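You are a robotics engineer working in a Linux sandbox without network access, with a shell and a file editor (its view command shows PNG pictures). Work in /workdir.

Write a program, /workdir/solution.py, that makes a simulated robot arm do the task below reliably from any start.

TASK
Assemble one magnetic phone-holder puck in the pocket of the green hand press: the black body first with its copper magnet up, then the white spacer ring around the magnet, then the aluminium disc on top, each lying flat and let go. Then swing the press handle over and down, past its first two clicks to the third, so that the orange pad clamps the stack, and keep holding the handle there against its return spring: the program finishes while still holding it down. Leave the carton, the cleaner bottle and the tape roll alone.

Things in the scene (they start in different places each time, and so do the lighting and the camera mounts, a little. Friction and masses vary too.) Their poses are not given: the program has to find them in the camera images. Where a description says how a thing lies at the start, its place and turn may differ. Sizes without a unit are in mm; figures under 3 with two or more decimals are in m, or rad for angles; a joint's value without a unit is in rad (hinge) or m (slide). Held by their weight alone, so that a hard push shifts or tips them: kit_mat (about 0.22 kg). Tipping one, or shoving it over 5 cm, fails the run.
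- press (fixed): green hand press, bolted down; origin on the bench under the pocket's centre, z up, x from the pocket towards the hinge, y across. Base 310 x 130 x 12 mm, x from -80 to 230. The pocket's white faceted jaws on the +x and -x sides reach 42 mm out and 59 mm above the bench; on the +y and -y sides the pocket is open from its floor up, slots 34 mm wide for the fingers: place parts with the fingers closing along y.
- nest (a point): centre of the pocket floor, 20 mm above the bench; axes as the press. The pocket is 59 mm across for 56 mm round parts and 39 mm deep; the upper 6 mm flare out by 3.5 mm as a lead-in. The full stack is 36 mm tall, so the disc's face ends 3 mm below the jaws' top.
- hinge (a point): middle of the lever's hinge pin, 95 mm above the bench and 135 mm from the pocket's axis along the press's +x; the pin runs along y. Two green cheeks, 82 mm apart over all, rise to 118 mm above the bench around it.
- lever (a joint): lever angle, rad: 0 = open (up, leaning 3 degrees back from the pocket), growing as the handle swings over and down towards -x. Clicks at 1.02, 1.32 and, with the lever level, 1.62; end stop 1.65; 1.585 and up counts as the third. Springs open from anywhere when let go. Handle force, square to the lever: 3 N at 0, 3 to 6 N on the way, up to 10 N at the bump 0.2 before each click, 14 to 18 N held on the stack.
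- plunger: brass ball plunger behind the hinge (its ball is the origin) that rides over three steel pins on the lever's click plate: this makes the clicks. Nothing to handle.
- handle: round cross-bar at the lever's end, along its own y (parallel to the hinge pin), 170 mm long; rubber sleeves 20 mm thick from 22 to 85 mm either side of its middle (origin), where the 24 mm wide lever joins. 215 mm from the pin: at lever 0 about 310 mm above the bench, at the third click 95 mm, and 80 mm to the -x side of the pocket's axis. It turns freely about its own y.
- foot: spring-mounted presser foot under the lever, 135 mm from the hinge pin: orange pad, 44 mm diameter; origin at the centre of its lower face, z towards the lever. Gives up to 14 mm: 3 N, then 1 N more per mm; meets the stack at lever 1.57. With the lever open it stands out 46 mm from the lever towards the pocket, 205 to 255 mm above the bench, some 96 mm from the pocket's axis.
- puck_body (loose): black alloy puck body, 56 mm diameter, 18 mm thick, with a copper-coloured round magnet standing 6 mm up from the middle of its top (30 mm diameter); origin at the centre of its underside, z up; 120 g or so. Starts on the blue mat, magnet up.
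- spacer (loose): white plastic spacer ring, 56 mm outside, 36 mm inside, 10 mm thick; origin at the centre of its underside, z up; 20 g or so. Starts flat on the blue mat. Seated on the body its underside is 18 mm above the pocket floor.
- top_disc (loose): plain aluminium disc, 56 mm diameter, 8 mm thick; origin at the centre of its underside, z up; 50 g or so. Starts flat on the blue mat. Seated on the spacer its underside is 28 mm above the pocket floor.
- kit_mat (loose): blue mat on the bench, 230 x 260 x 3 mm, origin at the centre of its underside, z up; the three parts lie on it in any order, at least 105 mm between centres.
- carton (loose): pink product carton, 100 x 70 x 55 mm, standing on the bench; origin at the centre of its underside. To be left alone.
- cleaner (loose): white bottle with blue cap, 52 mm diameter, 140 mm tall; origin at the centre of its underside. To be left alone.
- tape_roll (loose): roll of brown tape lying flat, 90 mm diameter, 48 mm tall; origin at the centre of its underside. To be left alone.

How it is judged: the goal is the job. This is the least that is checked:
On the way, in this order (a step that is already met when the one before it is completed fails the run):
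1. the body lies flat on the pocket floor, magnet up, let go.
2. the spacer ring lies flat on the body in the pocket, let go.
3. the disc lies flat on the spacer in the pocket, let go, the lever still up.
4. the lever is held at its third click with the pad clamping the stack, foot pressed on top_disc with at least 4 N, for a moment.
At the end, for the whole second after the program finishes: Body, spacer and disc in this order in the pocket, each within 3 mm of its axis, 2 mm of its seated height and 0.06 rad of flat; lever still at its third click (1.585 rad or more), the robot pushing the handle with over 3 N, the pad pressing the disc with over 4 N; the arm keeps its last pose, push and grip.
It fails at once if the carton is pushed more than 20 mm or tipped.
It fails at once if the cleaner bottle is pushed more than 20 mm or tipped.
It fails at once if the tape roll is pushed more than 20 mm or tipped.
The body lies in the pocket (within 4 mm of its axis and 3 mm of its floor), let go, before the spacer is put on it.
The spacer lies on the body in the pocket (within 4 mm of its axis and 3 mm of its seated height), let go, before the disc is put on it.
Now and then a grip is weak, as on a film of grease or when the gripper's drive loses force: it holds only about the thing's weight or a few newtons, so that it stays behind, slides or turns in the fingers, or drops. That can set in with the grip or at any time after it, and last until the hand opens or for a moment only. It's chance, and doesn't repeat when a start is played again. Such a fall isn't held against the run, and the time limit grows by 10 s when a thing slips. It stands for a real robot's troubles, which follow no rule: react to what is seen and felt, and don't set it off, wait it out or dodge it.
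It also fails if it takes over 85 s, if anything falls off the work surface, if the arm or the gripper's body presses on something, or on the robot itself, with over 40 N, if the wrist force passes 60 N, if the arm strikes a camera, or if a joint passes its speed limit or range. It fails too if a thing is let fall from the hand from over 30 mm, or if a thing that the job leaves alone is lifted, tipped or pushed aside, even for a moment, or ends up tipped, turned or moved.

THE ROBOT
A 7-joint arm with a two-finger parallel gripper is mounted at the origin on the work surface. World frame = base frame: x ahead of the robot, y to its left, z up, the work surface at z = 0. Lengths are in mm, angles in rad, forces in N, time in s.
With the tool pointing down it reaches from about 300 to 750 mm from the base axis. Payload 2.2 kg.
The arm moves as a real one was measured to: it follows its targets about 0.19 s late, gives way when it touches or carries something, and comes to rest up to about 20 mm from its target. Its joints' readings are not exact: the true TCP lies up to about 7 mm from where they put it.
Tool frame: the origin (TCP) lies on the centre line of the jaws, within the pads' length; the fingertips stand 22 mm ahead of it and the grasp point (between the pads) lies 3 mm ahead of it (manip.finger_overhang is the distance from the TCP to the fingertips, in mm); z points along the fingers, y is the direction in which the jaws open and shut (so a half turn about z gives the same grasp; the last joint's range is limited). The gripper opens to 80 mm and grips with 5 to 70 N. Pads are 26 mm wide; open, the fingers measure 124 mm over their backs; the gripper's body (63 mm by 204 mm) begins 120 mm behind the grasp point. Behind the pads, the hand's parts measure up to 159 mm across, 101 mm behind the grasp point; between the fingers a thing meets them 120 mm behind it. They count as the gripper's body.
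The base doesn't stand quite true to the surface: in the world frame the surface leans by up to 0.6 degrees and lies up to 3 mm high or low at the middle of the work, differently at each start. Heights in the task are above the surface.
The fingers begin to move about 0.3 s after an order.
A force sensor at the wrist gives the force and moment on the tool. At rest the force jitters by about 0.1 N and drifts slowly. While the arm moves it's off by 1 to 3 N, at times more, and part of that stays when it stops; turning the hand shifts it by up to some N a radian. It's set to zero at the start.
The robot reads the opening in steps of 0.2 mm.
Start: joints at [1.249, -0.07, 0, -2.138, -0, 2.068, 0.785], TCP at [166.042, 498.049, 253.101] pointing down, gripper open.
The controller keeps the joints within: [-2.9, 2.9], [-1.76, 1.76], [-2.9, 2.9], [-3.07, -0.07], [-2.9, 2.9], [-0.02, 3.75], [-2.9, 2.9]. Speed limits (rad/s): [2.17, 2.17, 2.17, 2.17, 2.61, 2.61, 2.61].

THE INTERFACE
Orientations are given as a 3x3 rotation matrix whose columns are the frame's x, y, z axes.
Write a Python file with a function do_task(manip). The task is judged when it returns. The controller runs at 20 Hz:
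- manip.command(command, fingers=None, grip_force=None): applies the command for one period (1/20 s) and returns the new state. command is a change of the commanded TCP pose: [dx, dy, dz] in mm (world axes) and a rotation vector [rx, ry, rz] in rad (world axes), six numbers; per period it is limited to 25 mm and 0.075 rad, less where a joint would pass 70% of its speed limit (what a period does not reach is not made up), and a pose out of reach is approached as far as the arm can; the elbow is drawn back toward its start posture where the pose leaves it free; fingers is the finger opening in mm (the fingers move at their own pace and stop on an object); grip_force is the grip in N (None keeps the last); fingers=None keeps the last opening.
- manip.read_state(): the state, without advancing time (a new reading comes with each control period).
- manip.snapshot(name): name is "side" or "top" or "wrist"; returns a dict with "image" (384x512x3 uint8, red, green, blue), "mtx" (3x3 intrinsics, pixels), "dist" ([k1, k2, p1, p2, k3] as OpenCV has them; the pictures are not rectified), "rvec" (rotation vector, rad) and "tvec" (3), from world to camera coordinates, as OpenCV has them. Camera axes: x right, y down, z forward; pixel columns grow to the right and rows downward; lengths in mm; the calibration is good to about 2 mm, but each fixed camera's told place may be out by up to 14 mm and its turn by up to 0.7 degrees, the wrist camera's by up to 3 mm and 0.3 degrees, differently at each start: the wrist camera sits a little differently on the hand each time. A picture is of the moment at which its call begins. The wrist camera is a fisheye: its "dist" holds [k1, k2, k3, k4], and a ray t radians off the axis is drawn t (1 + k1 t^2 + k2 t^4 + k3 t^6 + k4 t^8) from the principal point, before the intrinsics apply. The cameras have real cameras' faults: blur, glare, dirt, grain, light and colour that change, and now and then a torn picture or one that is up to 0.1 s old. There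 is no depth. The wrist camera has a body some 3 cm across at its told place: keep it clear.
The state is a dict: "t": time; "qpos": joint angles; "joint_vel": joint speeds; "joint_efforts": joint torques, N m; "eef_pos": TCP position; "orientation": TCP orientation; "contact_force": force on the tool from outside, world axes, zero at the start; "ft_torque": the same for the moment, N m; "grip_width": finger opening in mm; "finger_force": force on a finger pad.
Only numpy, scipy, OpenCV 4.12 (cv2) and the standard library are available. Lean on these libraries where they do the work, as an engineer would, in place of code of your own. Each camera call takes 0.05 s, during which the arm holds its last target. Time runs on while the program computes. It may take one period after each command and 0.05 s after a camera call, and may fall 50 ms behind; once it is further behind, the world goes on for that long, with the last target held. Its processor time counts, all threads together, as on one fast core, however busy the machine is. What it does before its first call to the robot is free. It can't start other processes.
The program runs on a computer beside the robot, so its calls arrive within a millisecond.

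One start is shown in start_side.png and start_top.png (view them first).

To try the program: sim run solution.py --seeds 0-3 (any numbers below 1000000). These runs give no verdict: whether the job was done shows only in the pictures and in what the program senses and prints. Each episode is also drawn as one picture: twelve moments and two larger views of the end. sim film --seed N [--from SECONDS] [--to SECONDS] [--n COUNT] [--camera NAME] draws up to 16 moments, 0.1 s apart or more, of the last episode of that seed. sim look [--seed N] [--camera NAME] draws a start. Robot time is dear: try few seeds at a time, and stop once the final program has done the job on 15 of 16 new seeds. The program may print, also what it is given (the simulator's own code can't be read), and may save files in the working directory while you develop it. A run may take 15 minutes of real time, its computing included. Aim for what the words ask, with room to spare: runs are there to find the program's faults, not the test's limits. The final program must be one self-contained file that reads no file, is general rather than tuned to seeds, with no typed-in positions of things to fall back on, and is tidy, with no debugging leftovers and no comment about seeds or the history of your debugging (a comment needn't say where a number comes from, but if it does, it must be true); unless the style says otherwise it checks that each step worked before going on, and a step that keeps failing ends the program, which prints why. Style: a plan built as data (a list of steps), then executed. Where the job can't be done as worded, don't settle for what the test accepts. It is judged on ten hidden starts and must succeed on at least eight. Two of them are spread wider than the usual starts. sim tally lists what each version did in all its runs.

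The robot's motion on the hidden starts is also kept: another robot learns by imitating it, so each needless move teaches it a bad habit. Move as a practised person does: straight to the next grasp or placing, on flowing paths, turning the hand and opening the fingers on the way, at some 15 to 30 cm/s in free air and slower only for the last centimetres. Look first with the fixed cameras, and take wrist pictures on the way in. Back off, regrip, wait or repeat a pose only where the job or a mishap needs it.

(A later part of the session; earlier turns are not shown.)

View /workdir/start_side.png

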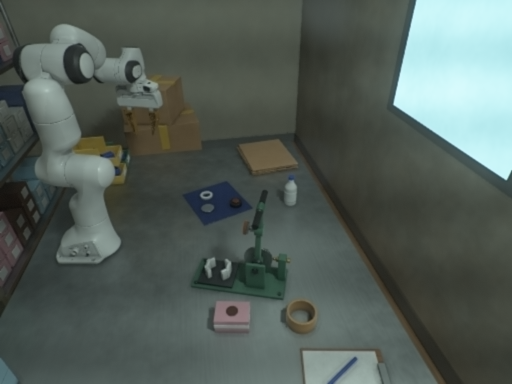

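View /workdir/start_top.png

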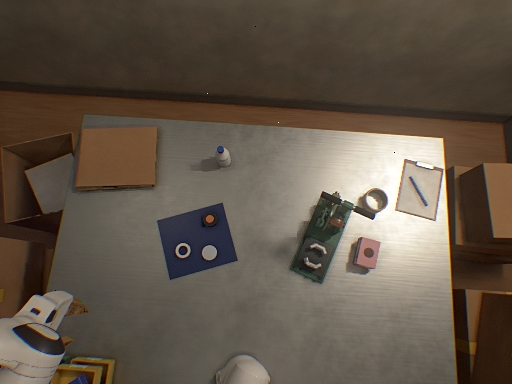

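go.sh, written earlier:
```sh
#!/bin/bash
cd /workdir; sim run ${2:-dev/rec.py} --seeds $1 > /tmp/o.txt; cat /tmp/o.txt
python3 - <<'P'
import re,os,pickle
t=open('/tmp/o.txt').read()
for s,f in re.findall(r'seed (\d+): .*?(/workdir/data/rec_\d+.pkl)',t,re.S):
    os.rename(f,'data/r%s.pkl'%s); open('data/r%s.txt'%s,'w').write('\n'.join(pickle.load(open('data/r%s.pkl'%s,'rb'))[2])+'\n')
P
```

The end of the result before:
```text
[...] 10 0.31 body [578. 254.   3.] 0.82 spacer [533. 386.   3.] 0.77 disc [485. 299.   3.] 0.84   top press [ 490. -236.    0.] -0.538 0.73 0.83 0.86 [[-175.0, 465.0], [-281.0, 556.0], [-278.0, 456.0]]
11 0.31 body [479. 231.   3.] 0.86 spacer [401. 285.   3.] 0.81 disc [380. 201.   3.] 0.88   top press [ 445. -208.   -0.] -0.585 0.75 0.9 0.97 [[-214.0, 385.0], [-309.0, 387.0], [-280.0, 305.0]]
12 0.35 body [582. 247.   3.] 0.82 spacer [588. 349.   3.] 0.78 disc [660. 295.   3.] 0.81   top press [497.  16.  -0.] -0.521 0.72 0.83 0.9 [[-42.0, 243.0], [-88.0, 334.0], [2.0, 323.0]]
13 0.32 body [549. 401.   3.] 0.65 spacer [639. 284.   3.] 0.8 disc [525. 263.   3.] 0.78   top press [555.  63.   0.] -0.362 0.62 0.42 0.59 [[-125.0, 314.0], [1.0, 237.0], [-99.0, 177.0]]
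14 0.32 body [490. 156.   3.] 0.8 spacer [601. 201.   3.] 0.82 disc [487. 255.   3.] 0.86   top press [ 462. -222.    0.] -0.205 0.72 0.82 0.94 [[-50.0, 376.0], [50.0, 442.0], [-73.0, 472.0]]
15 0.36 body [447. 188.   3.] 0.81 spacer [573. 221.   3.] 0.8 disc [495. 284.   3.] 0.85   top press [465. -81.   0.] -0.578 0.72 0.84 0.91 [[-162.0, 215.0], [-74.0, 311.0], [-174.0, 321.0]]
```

```bash
cd /workdir; dev/go.sh 0; cat data/r0.txt
```

```text
seed 0: ran (23.27 s, 0.12 s of it while the program computed)
  peaks (forces smoothed over 0.04 s; joint_speed as a share of its limit): {'wrist_N': 11.24, 'joint_speed': 0.62}
  printed:
    3.42 touch body 3.4167 True [552.3 229.3  31.8] [547.  227.9   3. ]
    4.07 held 4.0667 [ 7.8  3.3 22.7] 52.884
    8.67 seat body 8.6667 True [-1.9 -0.  46.3] [430.48 -66.9    3.57  -0.54]
    12.72 touch spacer 12.7167 True [428.5 383.6  33. ] [423.8 380.9   9.8]
    13.37 held 13.3667 [ 5.   3.3 22.7] 52.205999999999996
    17.72 seat spacer 17.7167 True [-1.7  0.9 37.4] [430.13 -66.24   4.92  -0.54]
    21.32 touch disc 21.3167 True [446.3 242.4  31.6] [442.5 240.5   9.8]
    Traceback (most recent call last):
      File "/workdir/dev/rec.py", line 20, in do_task
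        try: solution.do_task(t)
             ~~~~~~~~~~~~~~~~^^^
      File "/workdir/solution.py", line 589, in do_task
        job.pick(part)
        ~~~~~~~~^^^^^^
      File "/workdir/solution.py", line 497, in pick
        raise Mishap("missed")
    solution.Mishap: missed
    
    /workdir/data/rec_1799224955156.pkl
seed 0 drawn, picture: /workdir/pics/film_19_0.png
1 run
0.00   top body [548. 233.   3.] 0.71
0.00   top spacer [428. 383.   3.] 0.78
0.00   top disc [443. 239.   3.] 0.82
0.00   top press [429. -64.   0.] -0.6 0.76 0.86 0.94
2.12   part body [554.6 225.    3. ] 0.85 0.85
2.32   part body [547.  227.9   3. ] 0.91 0.81
2.52   part body [547.2 226.4   3. ] 0.92 0.81
2.72   part body [545.7 228.7   3. ] 0.69 0.94
3.42 touch body 3.4167 True [552.3 229.3  31.8] [547.  227.9   3. ]
4.07   part body [548.  238.2   9.8] 0.57 0.78
4.07 held 4.0667 [ 7.8  3.3 22.7] 52.884
5.67   press [426.8 -74.9   7.6] -0.584 0.74 0.83
5.87   press [430.8 -67.9   3.9] -0.533 0.86 0.81
6.07   press [431.  -66.3   3.4] -0.522 0.87 0.85
6.27   press [430.5 -66.9   2.9] -0.545 0.82 0.82
6.47   press [430.1 -65.6   3.6] -0.536 0.81 0.91
8.67 seat body 8.6667 True [-1.9 -0.  46.3] [430.48 -66.9    3.57  -0.54]
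9.17   part body [430.5 -65.9  23.6] 0.51 0.8
11.22   part spacer [422.9 380.9   9.8] 0.99 1.0
11.42   part spacer [423.8 380.7   9.8] 0.99 1.0
11.62   part spacer [424.  380.9   9.8] 0.98 1.0
11.82   part spacer [423.7 381.6   9.8] 0.94 1.0
12.72 touch spacer 12.7167 True [428.5 383.6  33. ] [423.8 380.9   9.8]
13.37   part spacer [427.8 389.7  11. ] 0.84 0.87
13.37 held 13.3667 [ 5.   3.3 22.7] 52.205999999999996
15.42   press [428.4 -72.8  12. ] -0.536 0.69 0.71
15.62   press [430.  -66.4   6.5] -0.528 0.84 0.81
15.82   press [431.  -65.6   4.9] -0.523 0.81 0.83
16.02   press [430.4 -66.2   3.4] -0.547 0.72 0.82
17.72 seat spacer 17.7167 True [-1.7  0.9 37.4] [430.13 -66.24   4.92  -0.54]
18.22   part spacer [428.6 -64.1  42.9] 0.54 0.94
19.82   part disc [441.5 239.5   9.8] 0.98 1.0
20.02   part disc [442.5 239.3   9.8] 0.99 1.0
20.22   part disc [441.5 242.6   9.8] 0.99 1.0
20.42   part disc [443.2 240.5   9.8] 0.97 1.0
21.32 touch disc 21.3167 True [446.3 242.4  31.6] [442.5 240.5   9.8]
```

```bash
cd /workdir; cat > dev/show.py <<'E'
import pickle,sys,numpy as np,cv2
sys.path[:0]=['dev','.']
from plot import plot
import solution as S
log,pics,lines=pickle.load(open('data/r%s.pkl'%sys.argv[1],'rb'))
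a,b=(float(sys.argv[2]),float(sys.argv[3])) if len(sys.argv)>2 else (0,99)
g=lambda k:np.array([s[k] for s in log])
t=g('t');A=g('aim');P=g('eef_pos'); due=np.array([np.interp(t-S.LAG,t,c) for c in A.T]).T
R=np.array([(S.Rotation.from_matrix(s['orientation'])*S.hand_axes(d).inv()).as_rotvec() for s,d in zip(log,due)])
m=(t>=a)&(t<=b)
plot([(n,t[m],y[m]) for n,y in [('z',np.c_[np.minimum(P[:,2],400),np.minimum(A[:,2],400)]),('err',P-due[:,:3]),('trim',g('trim')[:,:3]),('rot',R),('F',g('contact_force')-g('zero')),('speed',np.linalg.norm(np.gradient(P,t,axis=0),axis=1)),('w',np.c_[g('grip_width'),g('finger_force')])]],H=210)
im=[]
for n,st,p in pics:
    if n=='wrist' and a<=st['t']<=b:
        i=p['image'][60:330,130:430,::-1].copy(); cv2.putText(i,'%.2f'%st['t'],(5,15),0,.5,(0,0,255),2); im.append(i)
if im:
    im+=[im[0]*0]*(-len(im)%6); cv2.imwrite('dev/o2.png',np.vstack([np.hstack(im[i:i+6]) for i in range(0,len(im),6)]))
E
python3 dev/show.py 0; wc -l solution.py
```

View /workdir/dev/o.png

View /workdir/dev/o2.png

```text
592 solution.py
```

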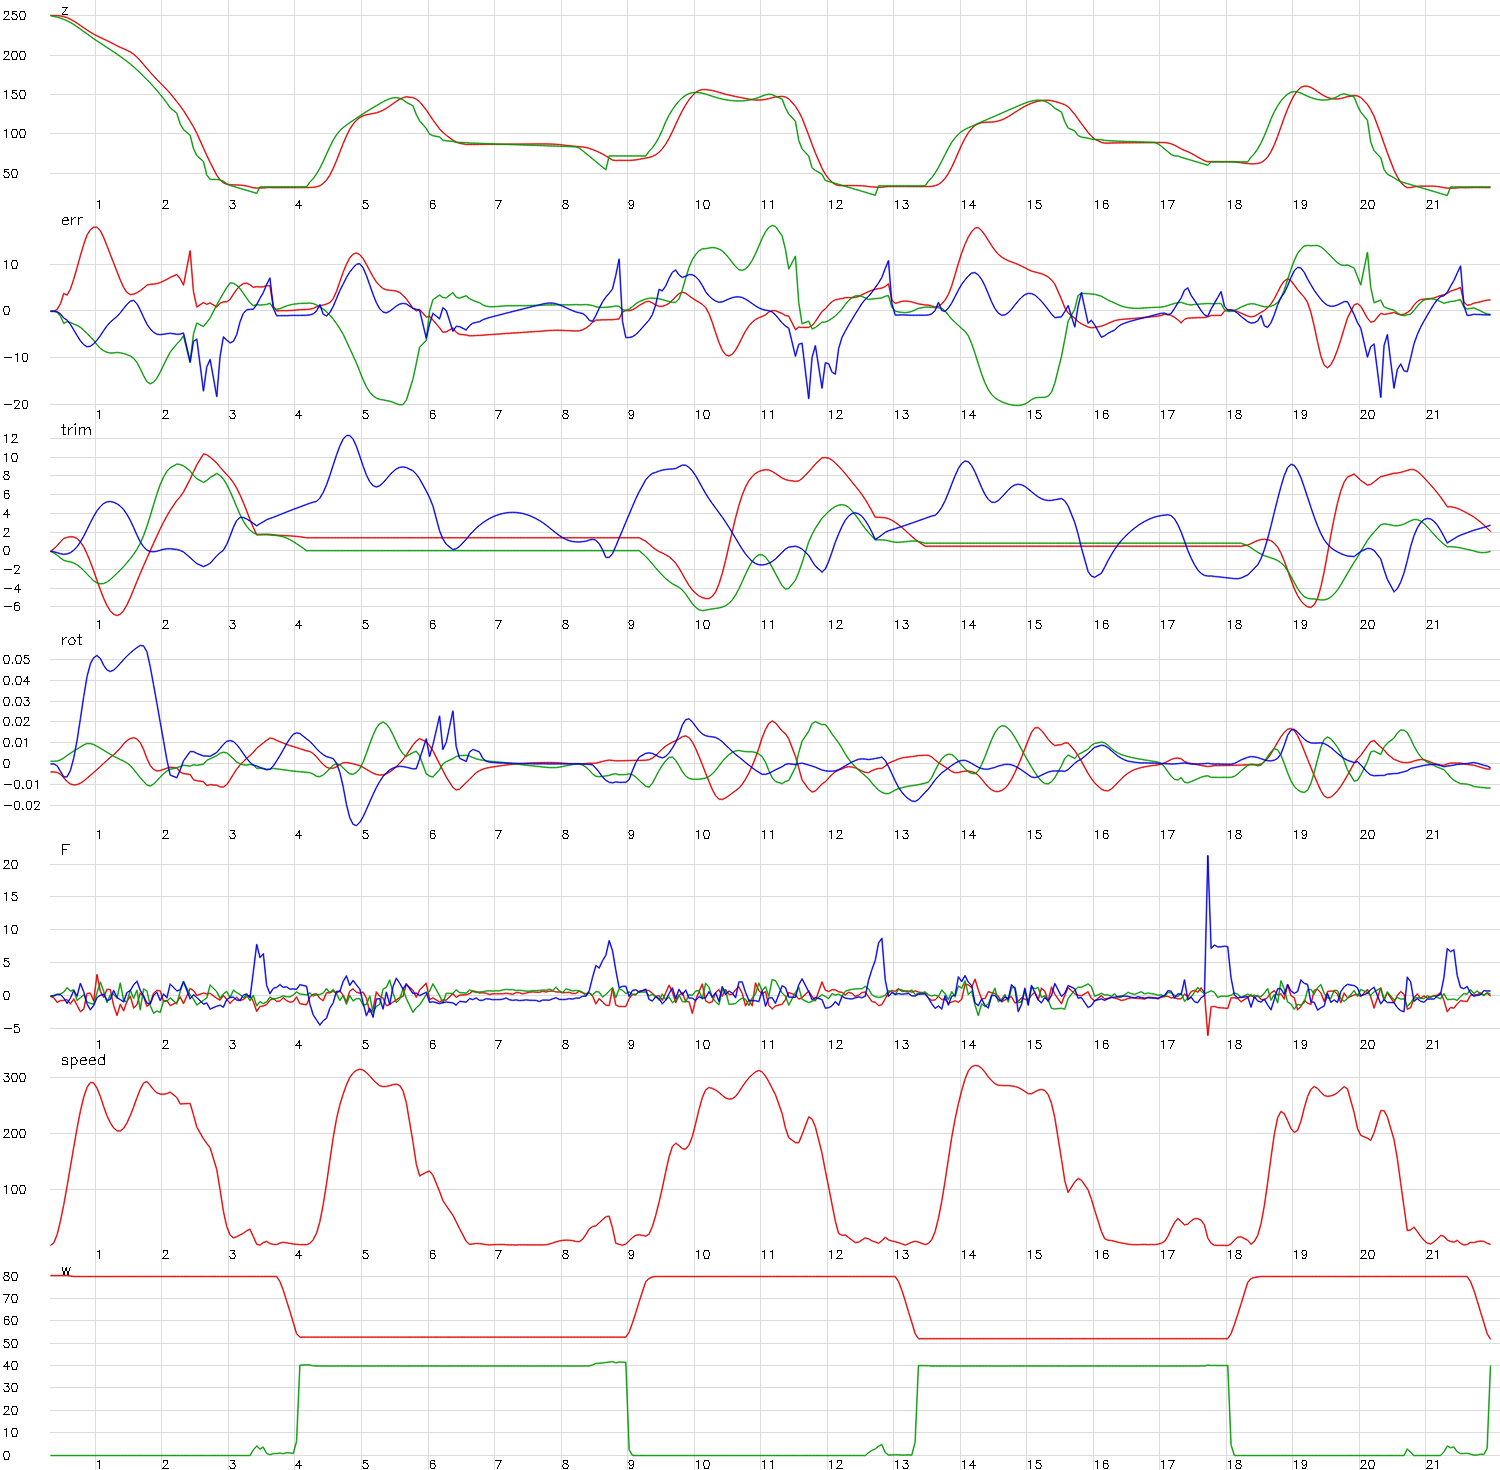

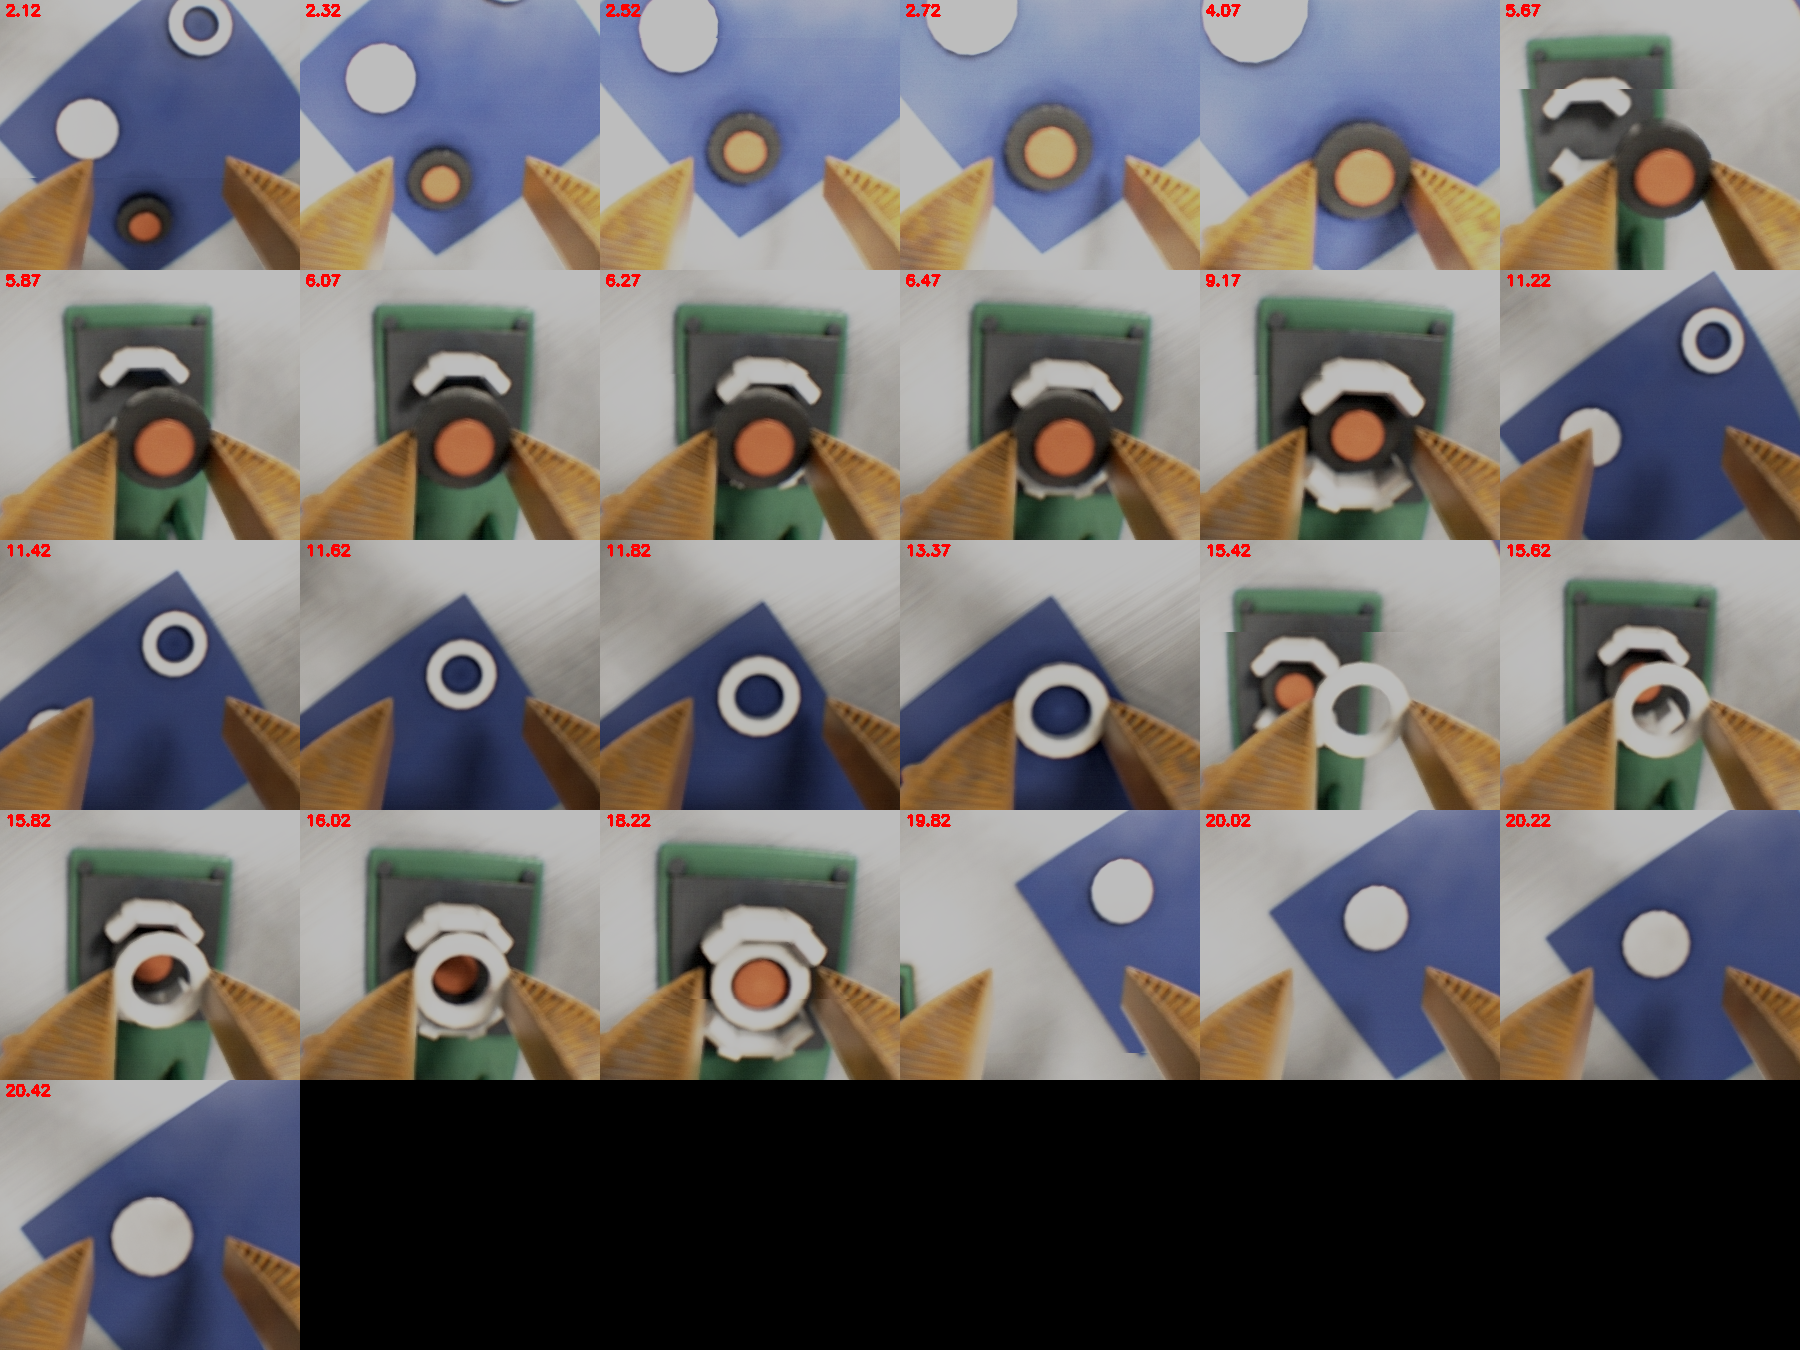

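```bash
cd /workdir; cat > dev/a5.py <<'E'
import pickle,numpy as np,sys
sys.path[:0]=['dev','.']; np.set_printoptions(precision=4,suppress=True,linewidth=150)
from plot import plot
from kin import fk
from exp1 import down,Ro
def load(name):
    if name=='exp':
        log,_=pickle.load(open('data/exp1.pkl','rb')); S=[s for _,_,s in log]; C=[p for p,_,_ in log]; R=[down(y) for _,y,_ in log]
    else:
        S=pickle.load(open('data/r%s.pkl'%name,'rb'))[0]; p=np.array([166.042, 498.049, 253.101]); r=Ro.from_matrix(down(1.249)); C=[];R=[]
        for s in S:
            p=p+s['cmd'][:3]; r=Ro.from_rotvec(s['cmd'][3:])*r; C.append(p); R.append(r.as_matrix())
    return S,np.array(C),np.array(R)
def qcmd(S,C,R):
    Q=np.array([s['qpos'] for s in S]); out=[]
    for i in range(len(S)):
        q=Q[min(i+4,len(S)-1)].copy()
        for _ in range(3):
            p,r,J=fk(q,290.3); e=np.r_[C[i]-p,Ro.from_matrix(R[i]@r.T).as_rotvec()]
            W=np.diag([1,1,1,1,4,4,4.]); q+=W@np.linalg.pinv(J@W)@e
        out.append(q)
    return Q,np.array(out)
if __name__=='__main__':
    S,C,R=load(sys.argv[1]); Q,Qc=qcmd(S,C,R); t=np.array([s['t'] for s in S])
    V=np.gradient(Q,t,axis=0)
    P=[]
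    for j in range(7):
        P.append(('j%d err(red,mrad) vel/50'%(j+1),t,np.c_[1000*(Q[:,j]-np.interp(t-.19,t,Qc[:,j])),V[:,j]*20]))
    plot(P,H=200)
E
python3 dev/a5.py exp
```

View /workdir/dev/o.png

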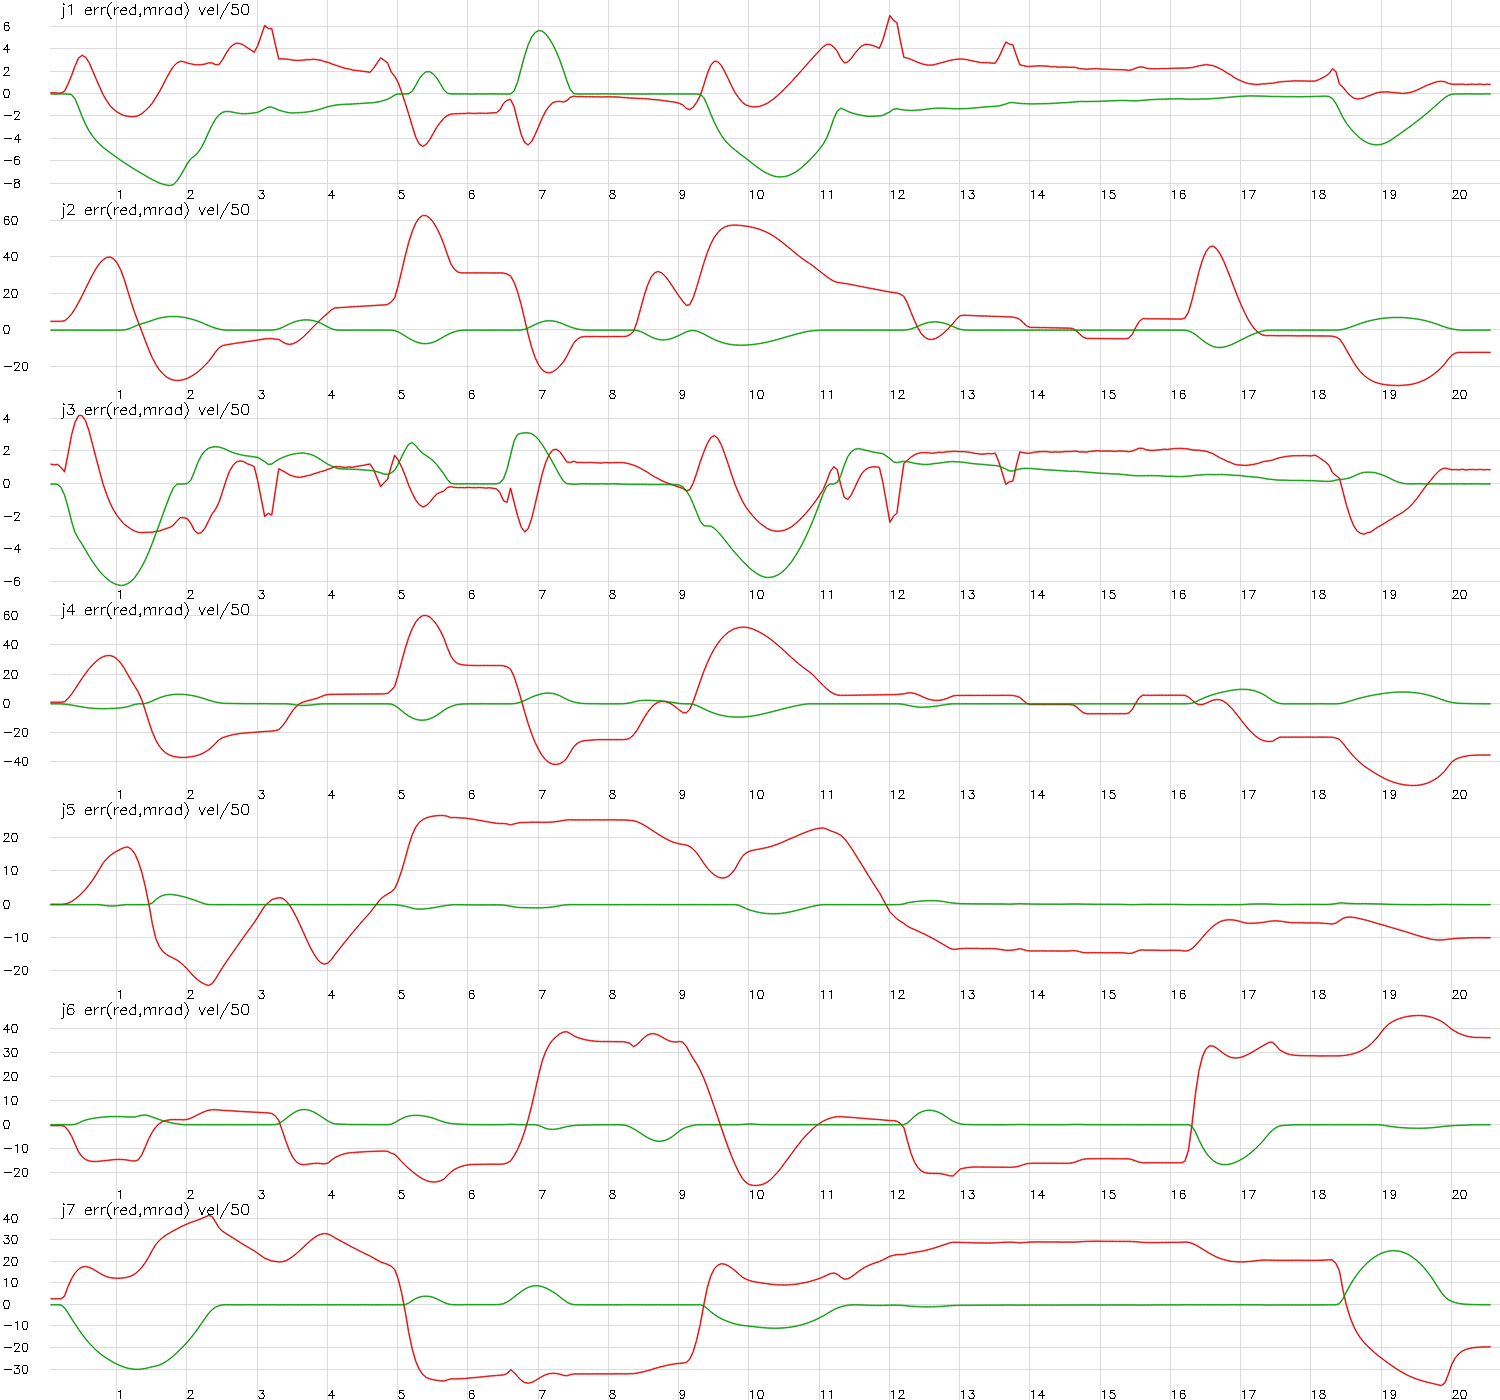

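```bash
cd /workdir; cat > dev/model.py <<'E'
import numpy as np,sys
sys.path[:0]=['dev','.']
from kin import fk
KQ=np.array([40,30,50,25,35,25,10.]); DQ=np.array([4,6,5,5,3,2,1.]); SC=np.array([1e-3]*3+[1]*3)[:,None]
def mats(J,p):
    J=J*SC; T=J[:3].T@J[:3]; Rr=J[3:].T@J[3:]
    K=p[0]*750*T+p[1]*15*Rr+p[2]*np.diag(KQ); D=p[3]*37*T+p[4]*2*Rr+p[5]*np.diag(DQ)
    M=p[6]*3*T+p[7]*np.diag([.6,.8,.5,.5,.15,.15,.1])
    return K,D,M
def advance(q,v,qc,K,D,M,f,bias,dt):
    A=M+dt*D+dt*dt*K; b=M@v+dt*(K@(qc-q)+bias); v=v.copy()
    for _ in range(4):
        for j in range(7):
            r=b[j]-A[j]@v+A[j,j]*v[j]; v[j]=np.sign(r)*max(abs(r)-dt*f[j],0)/A[j,j]
    return q+dt*v,v
E
cat > dev/fit.py <<'E'
import sys; sys.path[:0]=['dev','.']
from a5 import *
from model import *
from scipy.optimize import least_squares
from scipy.signal import savgol_filter
data=[]
for n in ('exp','0'):
    S,C,R=load(n); Q,Qc=qcmd(S,C,R); t=np.array([s['t'] for s in S]); F=np.array([s['contact_force'] for s in S])
    tt=np.arange(t[0],t[-1],.05); Qi=np.array([np.interp(tt,t,c) for c in Q.T]).T
    V=savgol_filter(Qi,5,2,1,.05,axis=0); Ac=savgol_filter(Qi,5,2,2,.05,axis=0)
    J=np.array([fk(q,290.3)[2] for q in Qi]); ok=np.abs(np.interp(tt,t,F[:,2]))<2.5
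    data.append((t,Qc,tt,Qi,V,Ac,J,ok))
for d in (.0,.03,.06,.09,.12):
    X=[];y=[]
    for t,Qc,tt,Qi,V,Ac,J,ok in data:
        E=np.array([np.interp(tt-d,t,c) for c in Qc.T]).T-Qi
        for i in np.where(ok)[0]:
            cols=[]
            for k in range(8):
                K,D,M=mats(J[i],np.eye(8)[k]); cols.append(K@E[i]-D@V[i]-M@Ac[i])
            row=np.c_[np.array(cols).T,-np.diag(np.sign(V[i])),np.eye(7)]; m=abs(V[i])>.03
            X.append(row[m])
    X=np.vstack(X); c=np.linalg.lstsq(X[:,1:],-X[:,0],rcond=None)[0]; print(d,np.r_[1,c[:7]],c[7:14],c[14:],(X@np.r_[1,c]).std())
E
python3 dev/fit.py
```

```text
0.0 [ 1.      0.7456 -0.0691  3.5995  0.8916 -0.0187  4.6582  0.834 ] [0.0315 0.5794 0.2273 1.5229 0.0526 0.4407 0.222 ] [ 0.0945  2.4092  0.2353 -2.0443  0.137  -0.6559  0.0222] 0.8880227960388895
0.03 [1.     0.9379 0.2848 3.0302 1.0096 0.5123 3.6733 1.1202] [0.063  0.5568 0.2026 1.5168 0.3238 0.722  0.3721] [ 0.0592  2.5427  0.1768 -2.0279  0.1796 -0.576   0.0183] 0.7842434821314958
0.06 [1.     1.0204 0.5847 2.456  0.9144 0.8555 2.7676 1.17  ] [0.0519 0.5691 0.1364 1.5412 0.511  0.8944 0.4366] [ 0.0329  2.6471  0.1247 -1.9967  0.2084 -0.5102  0.0079] 0.7374707114587276
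0.09 [1.     0.9137 0.6972 1.8844 0.6092 0.8903 1.9942 0.9841] [-0.009   0.5927  0.0342  1.5686  0.5314  0.8739  0.3802] [ 0.0278  2.6632  0.0859 -1.9487  0.1982 -0.487  -0.0041] 0.736174609949095
0.12 [1.     0.6954 0.5819 1.3239 0.2819 0.6756 1.3692 0.7189] [-0.1036  0.5962 -0.0702  1.5629  0.399   0.6969  0.2492] [ 0.0412  2.585   0.0548 -1.8972  0.1476 -0.5144 -0.0105] 0.7572164964109399
```

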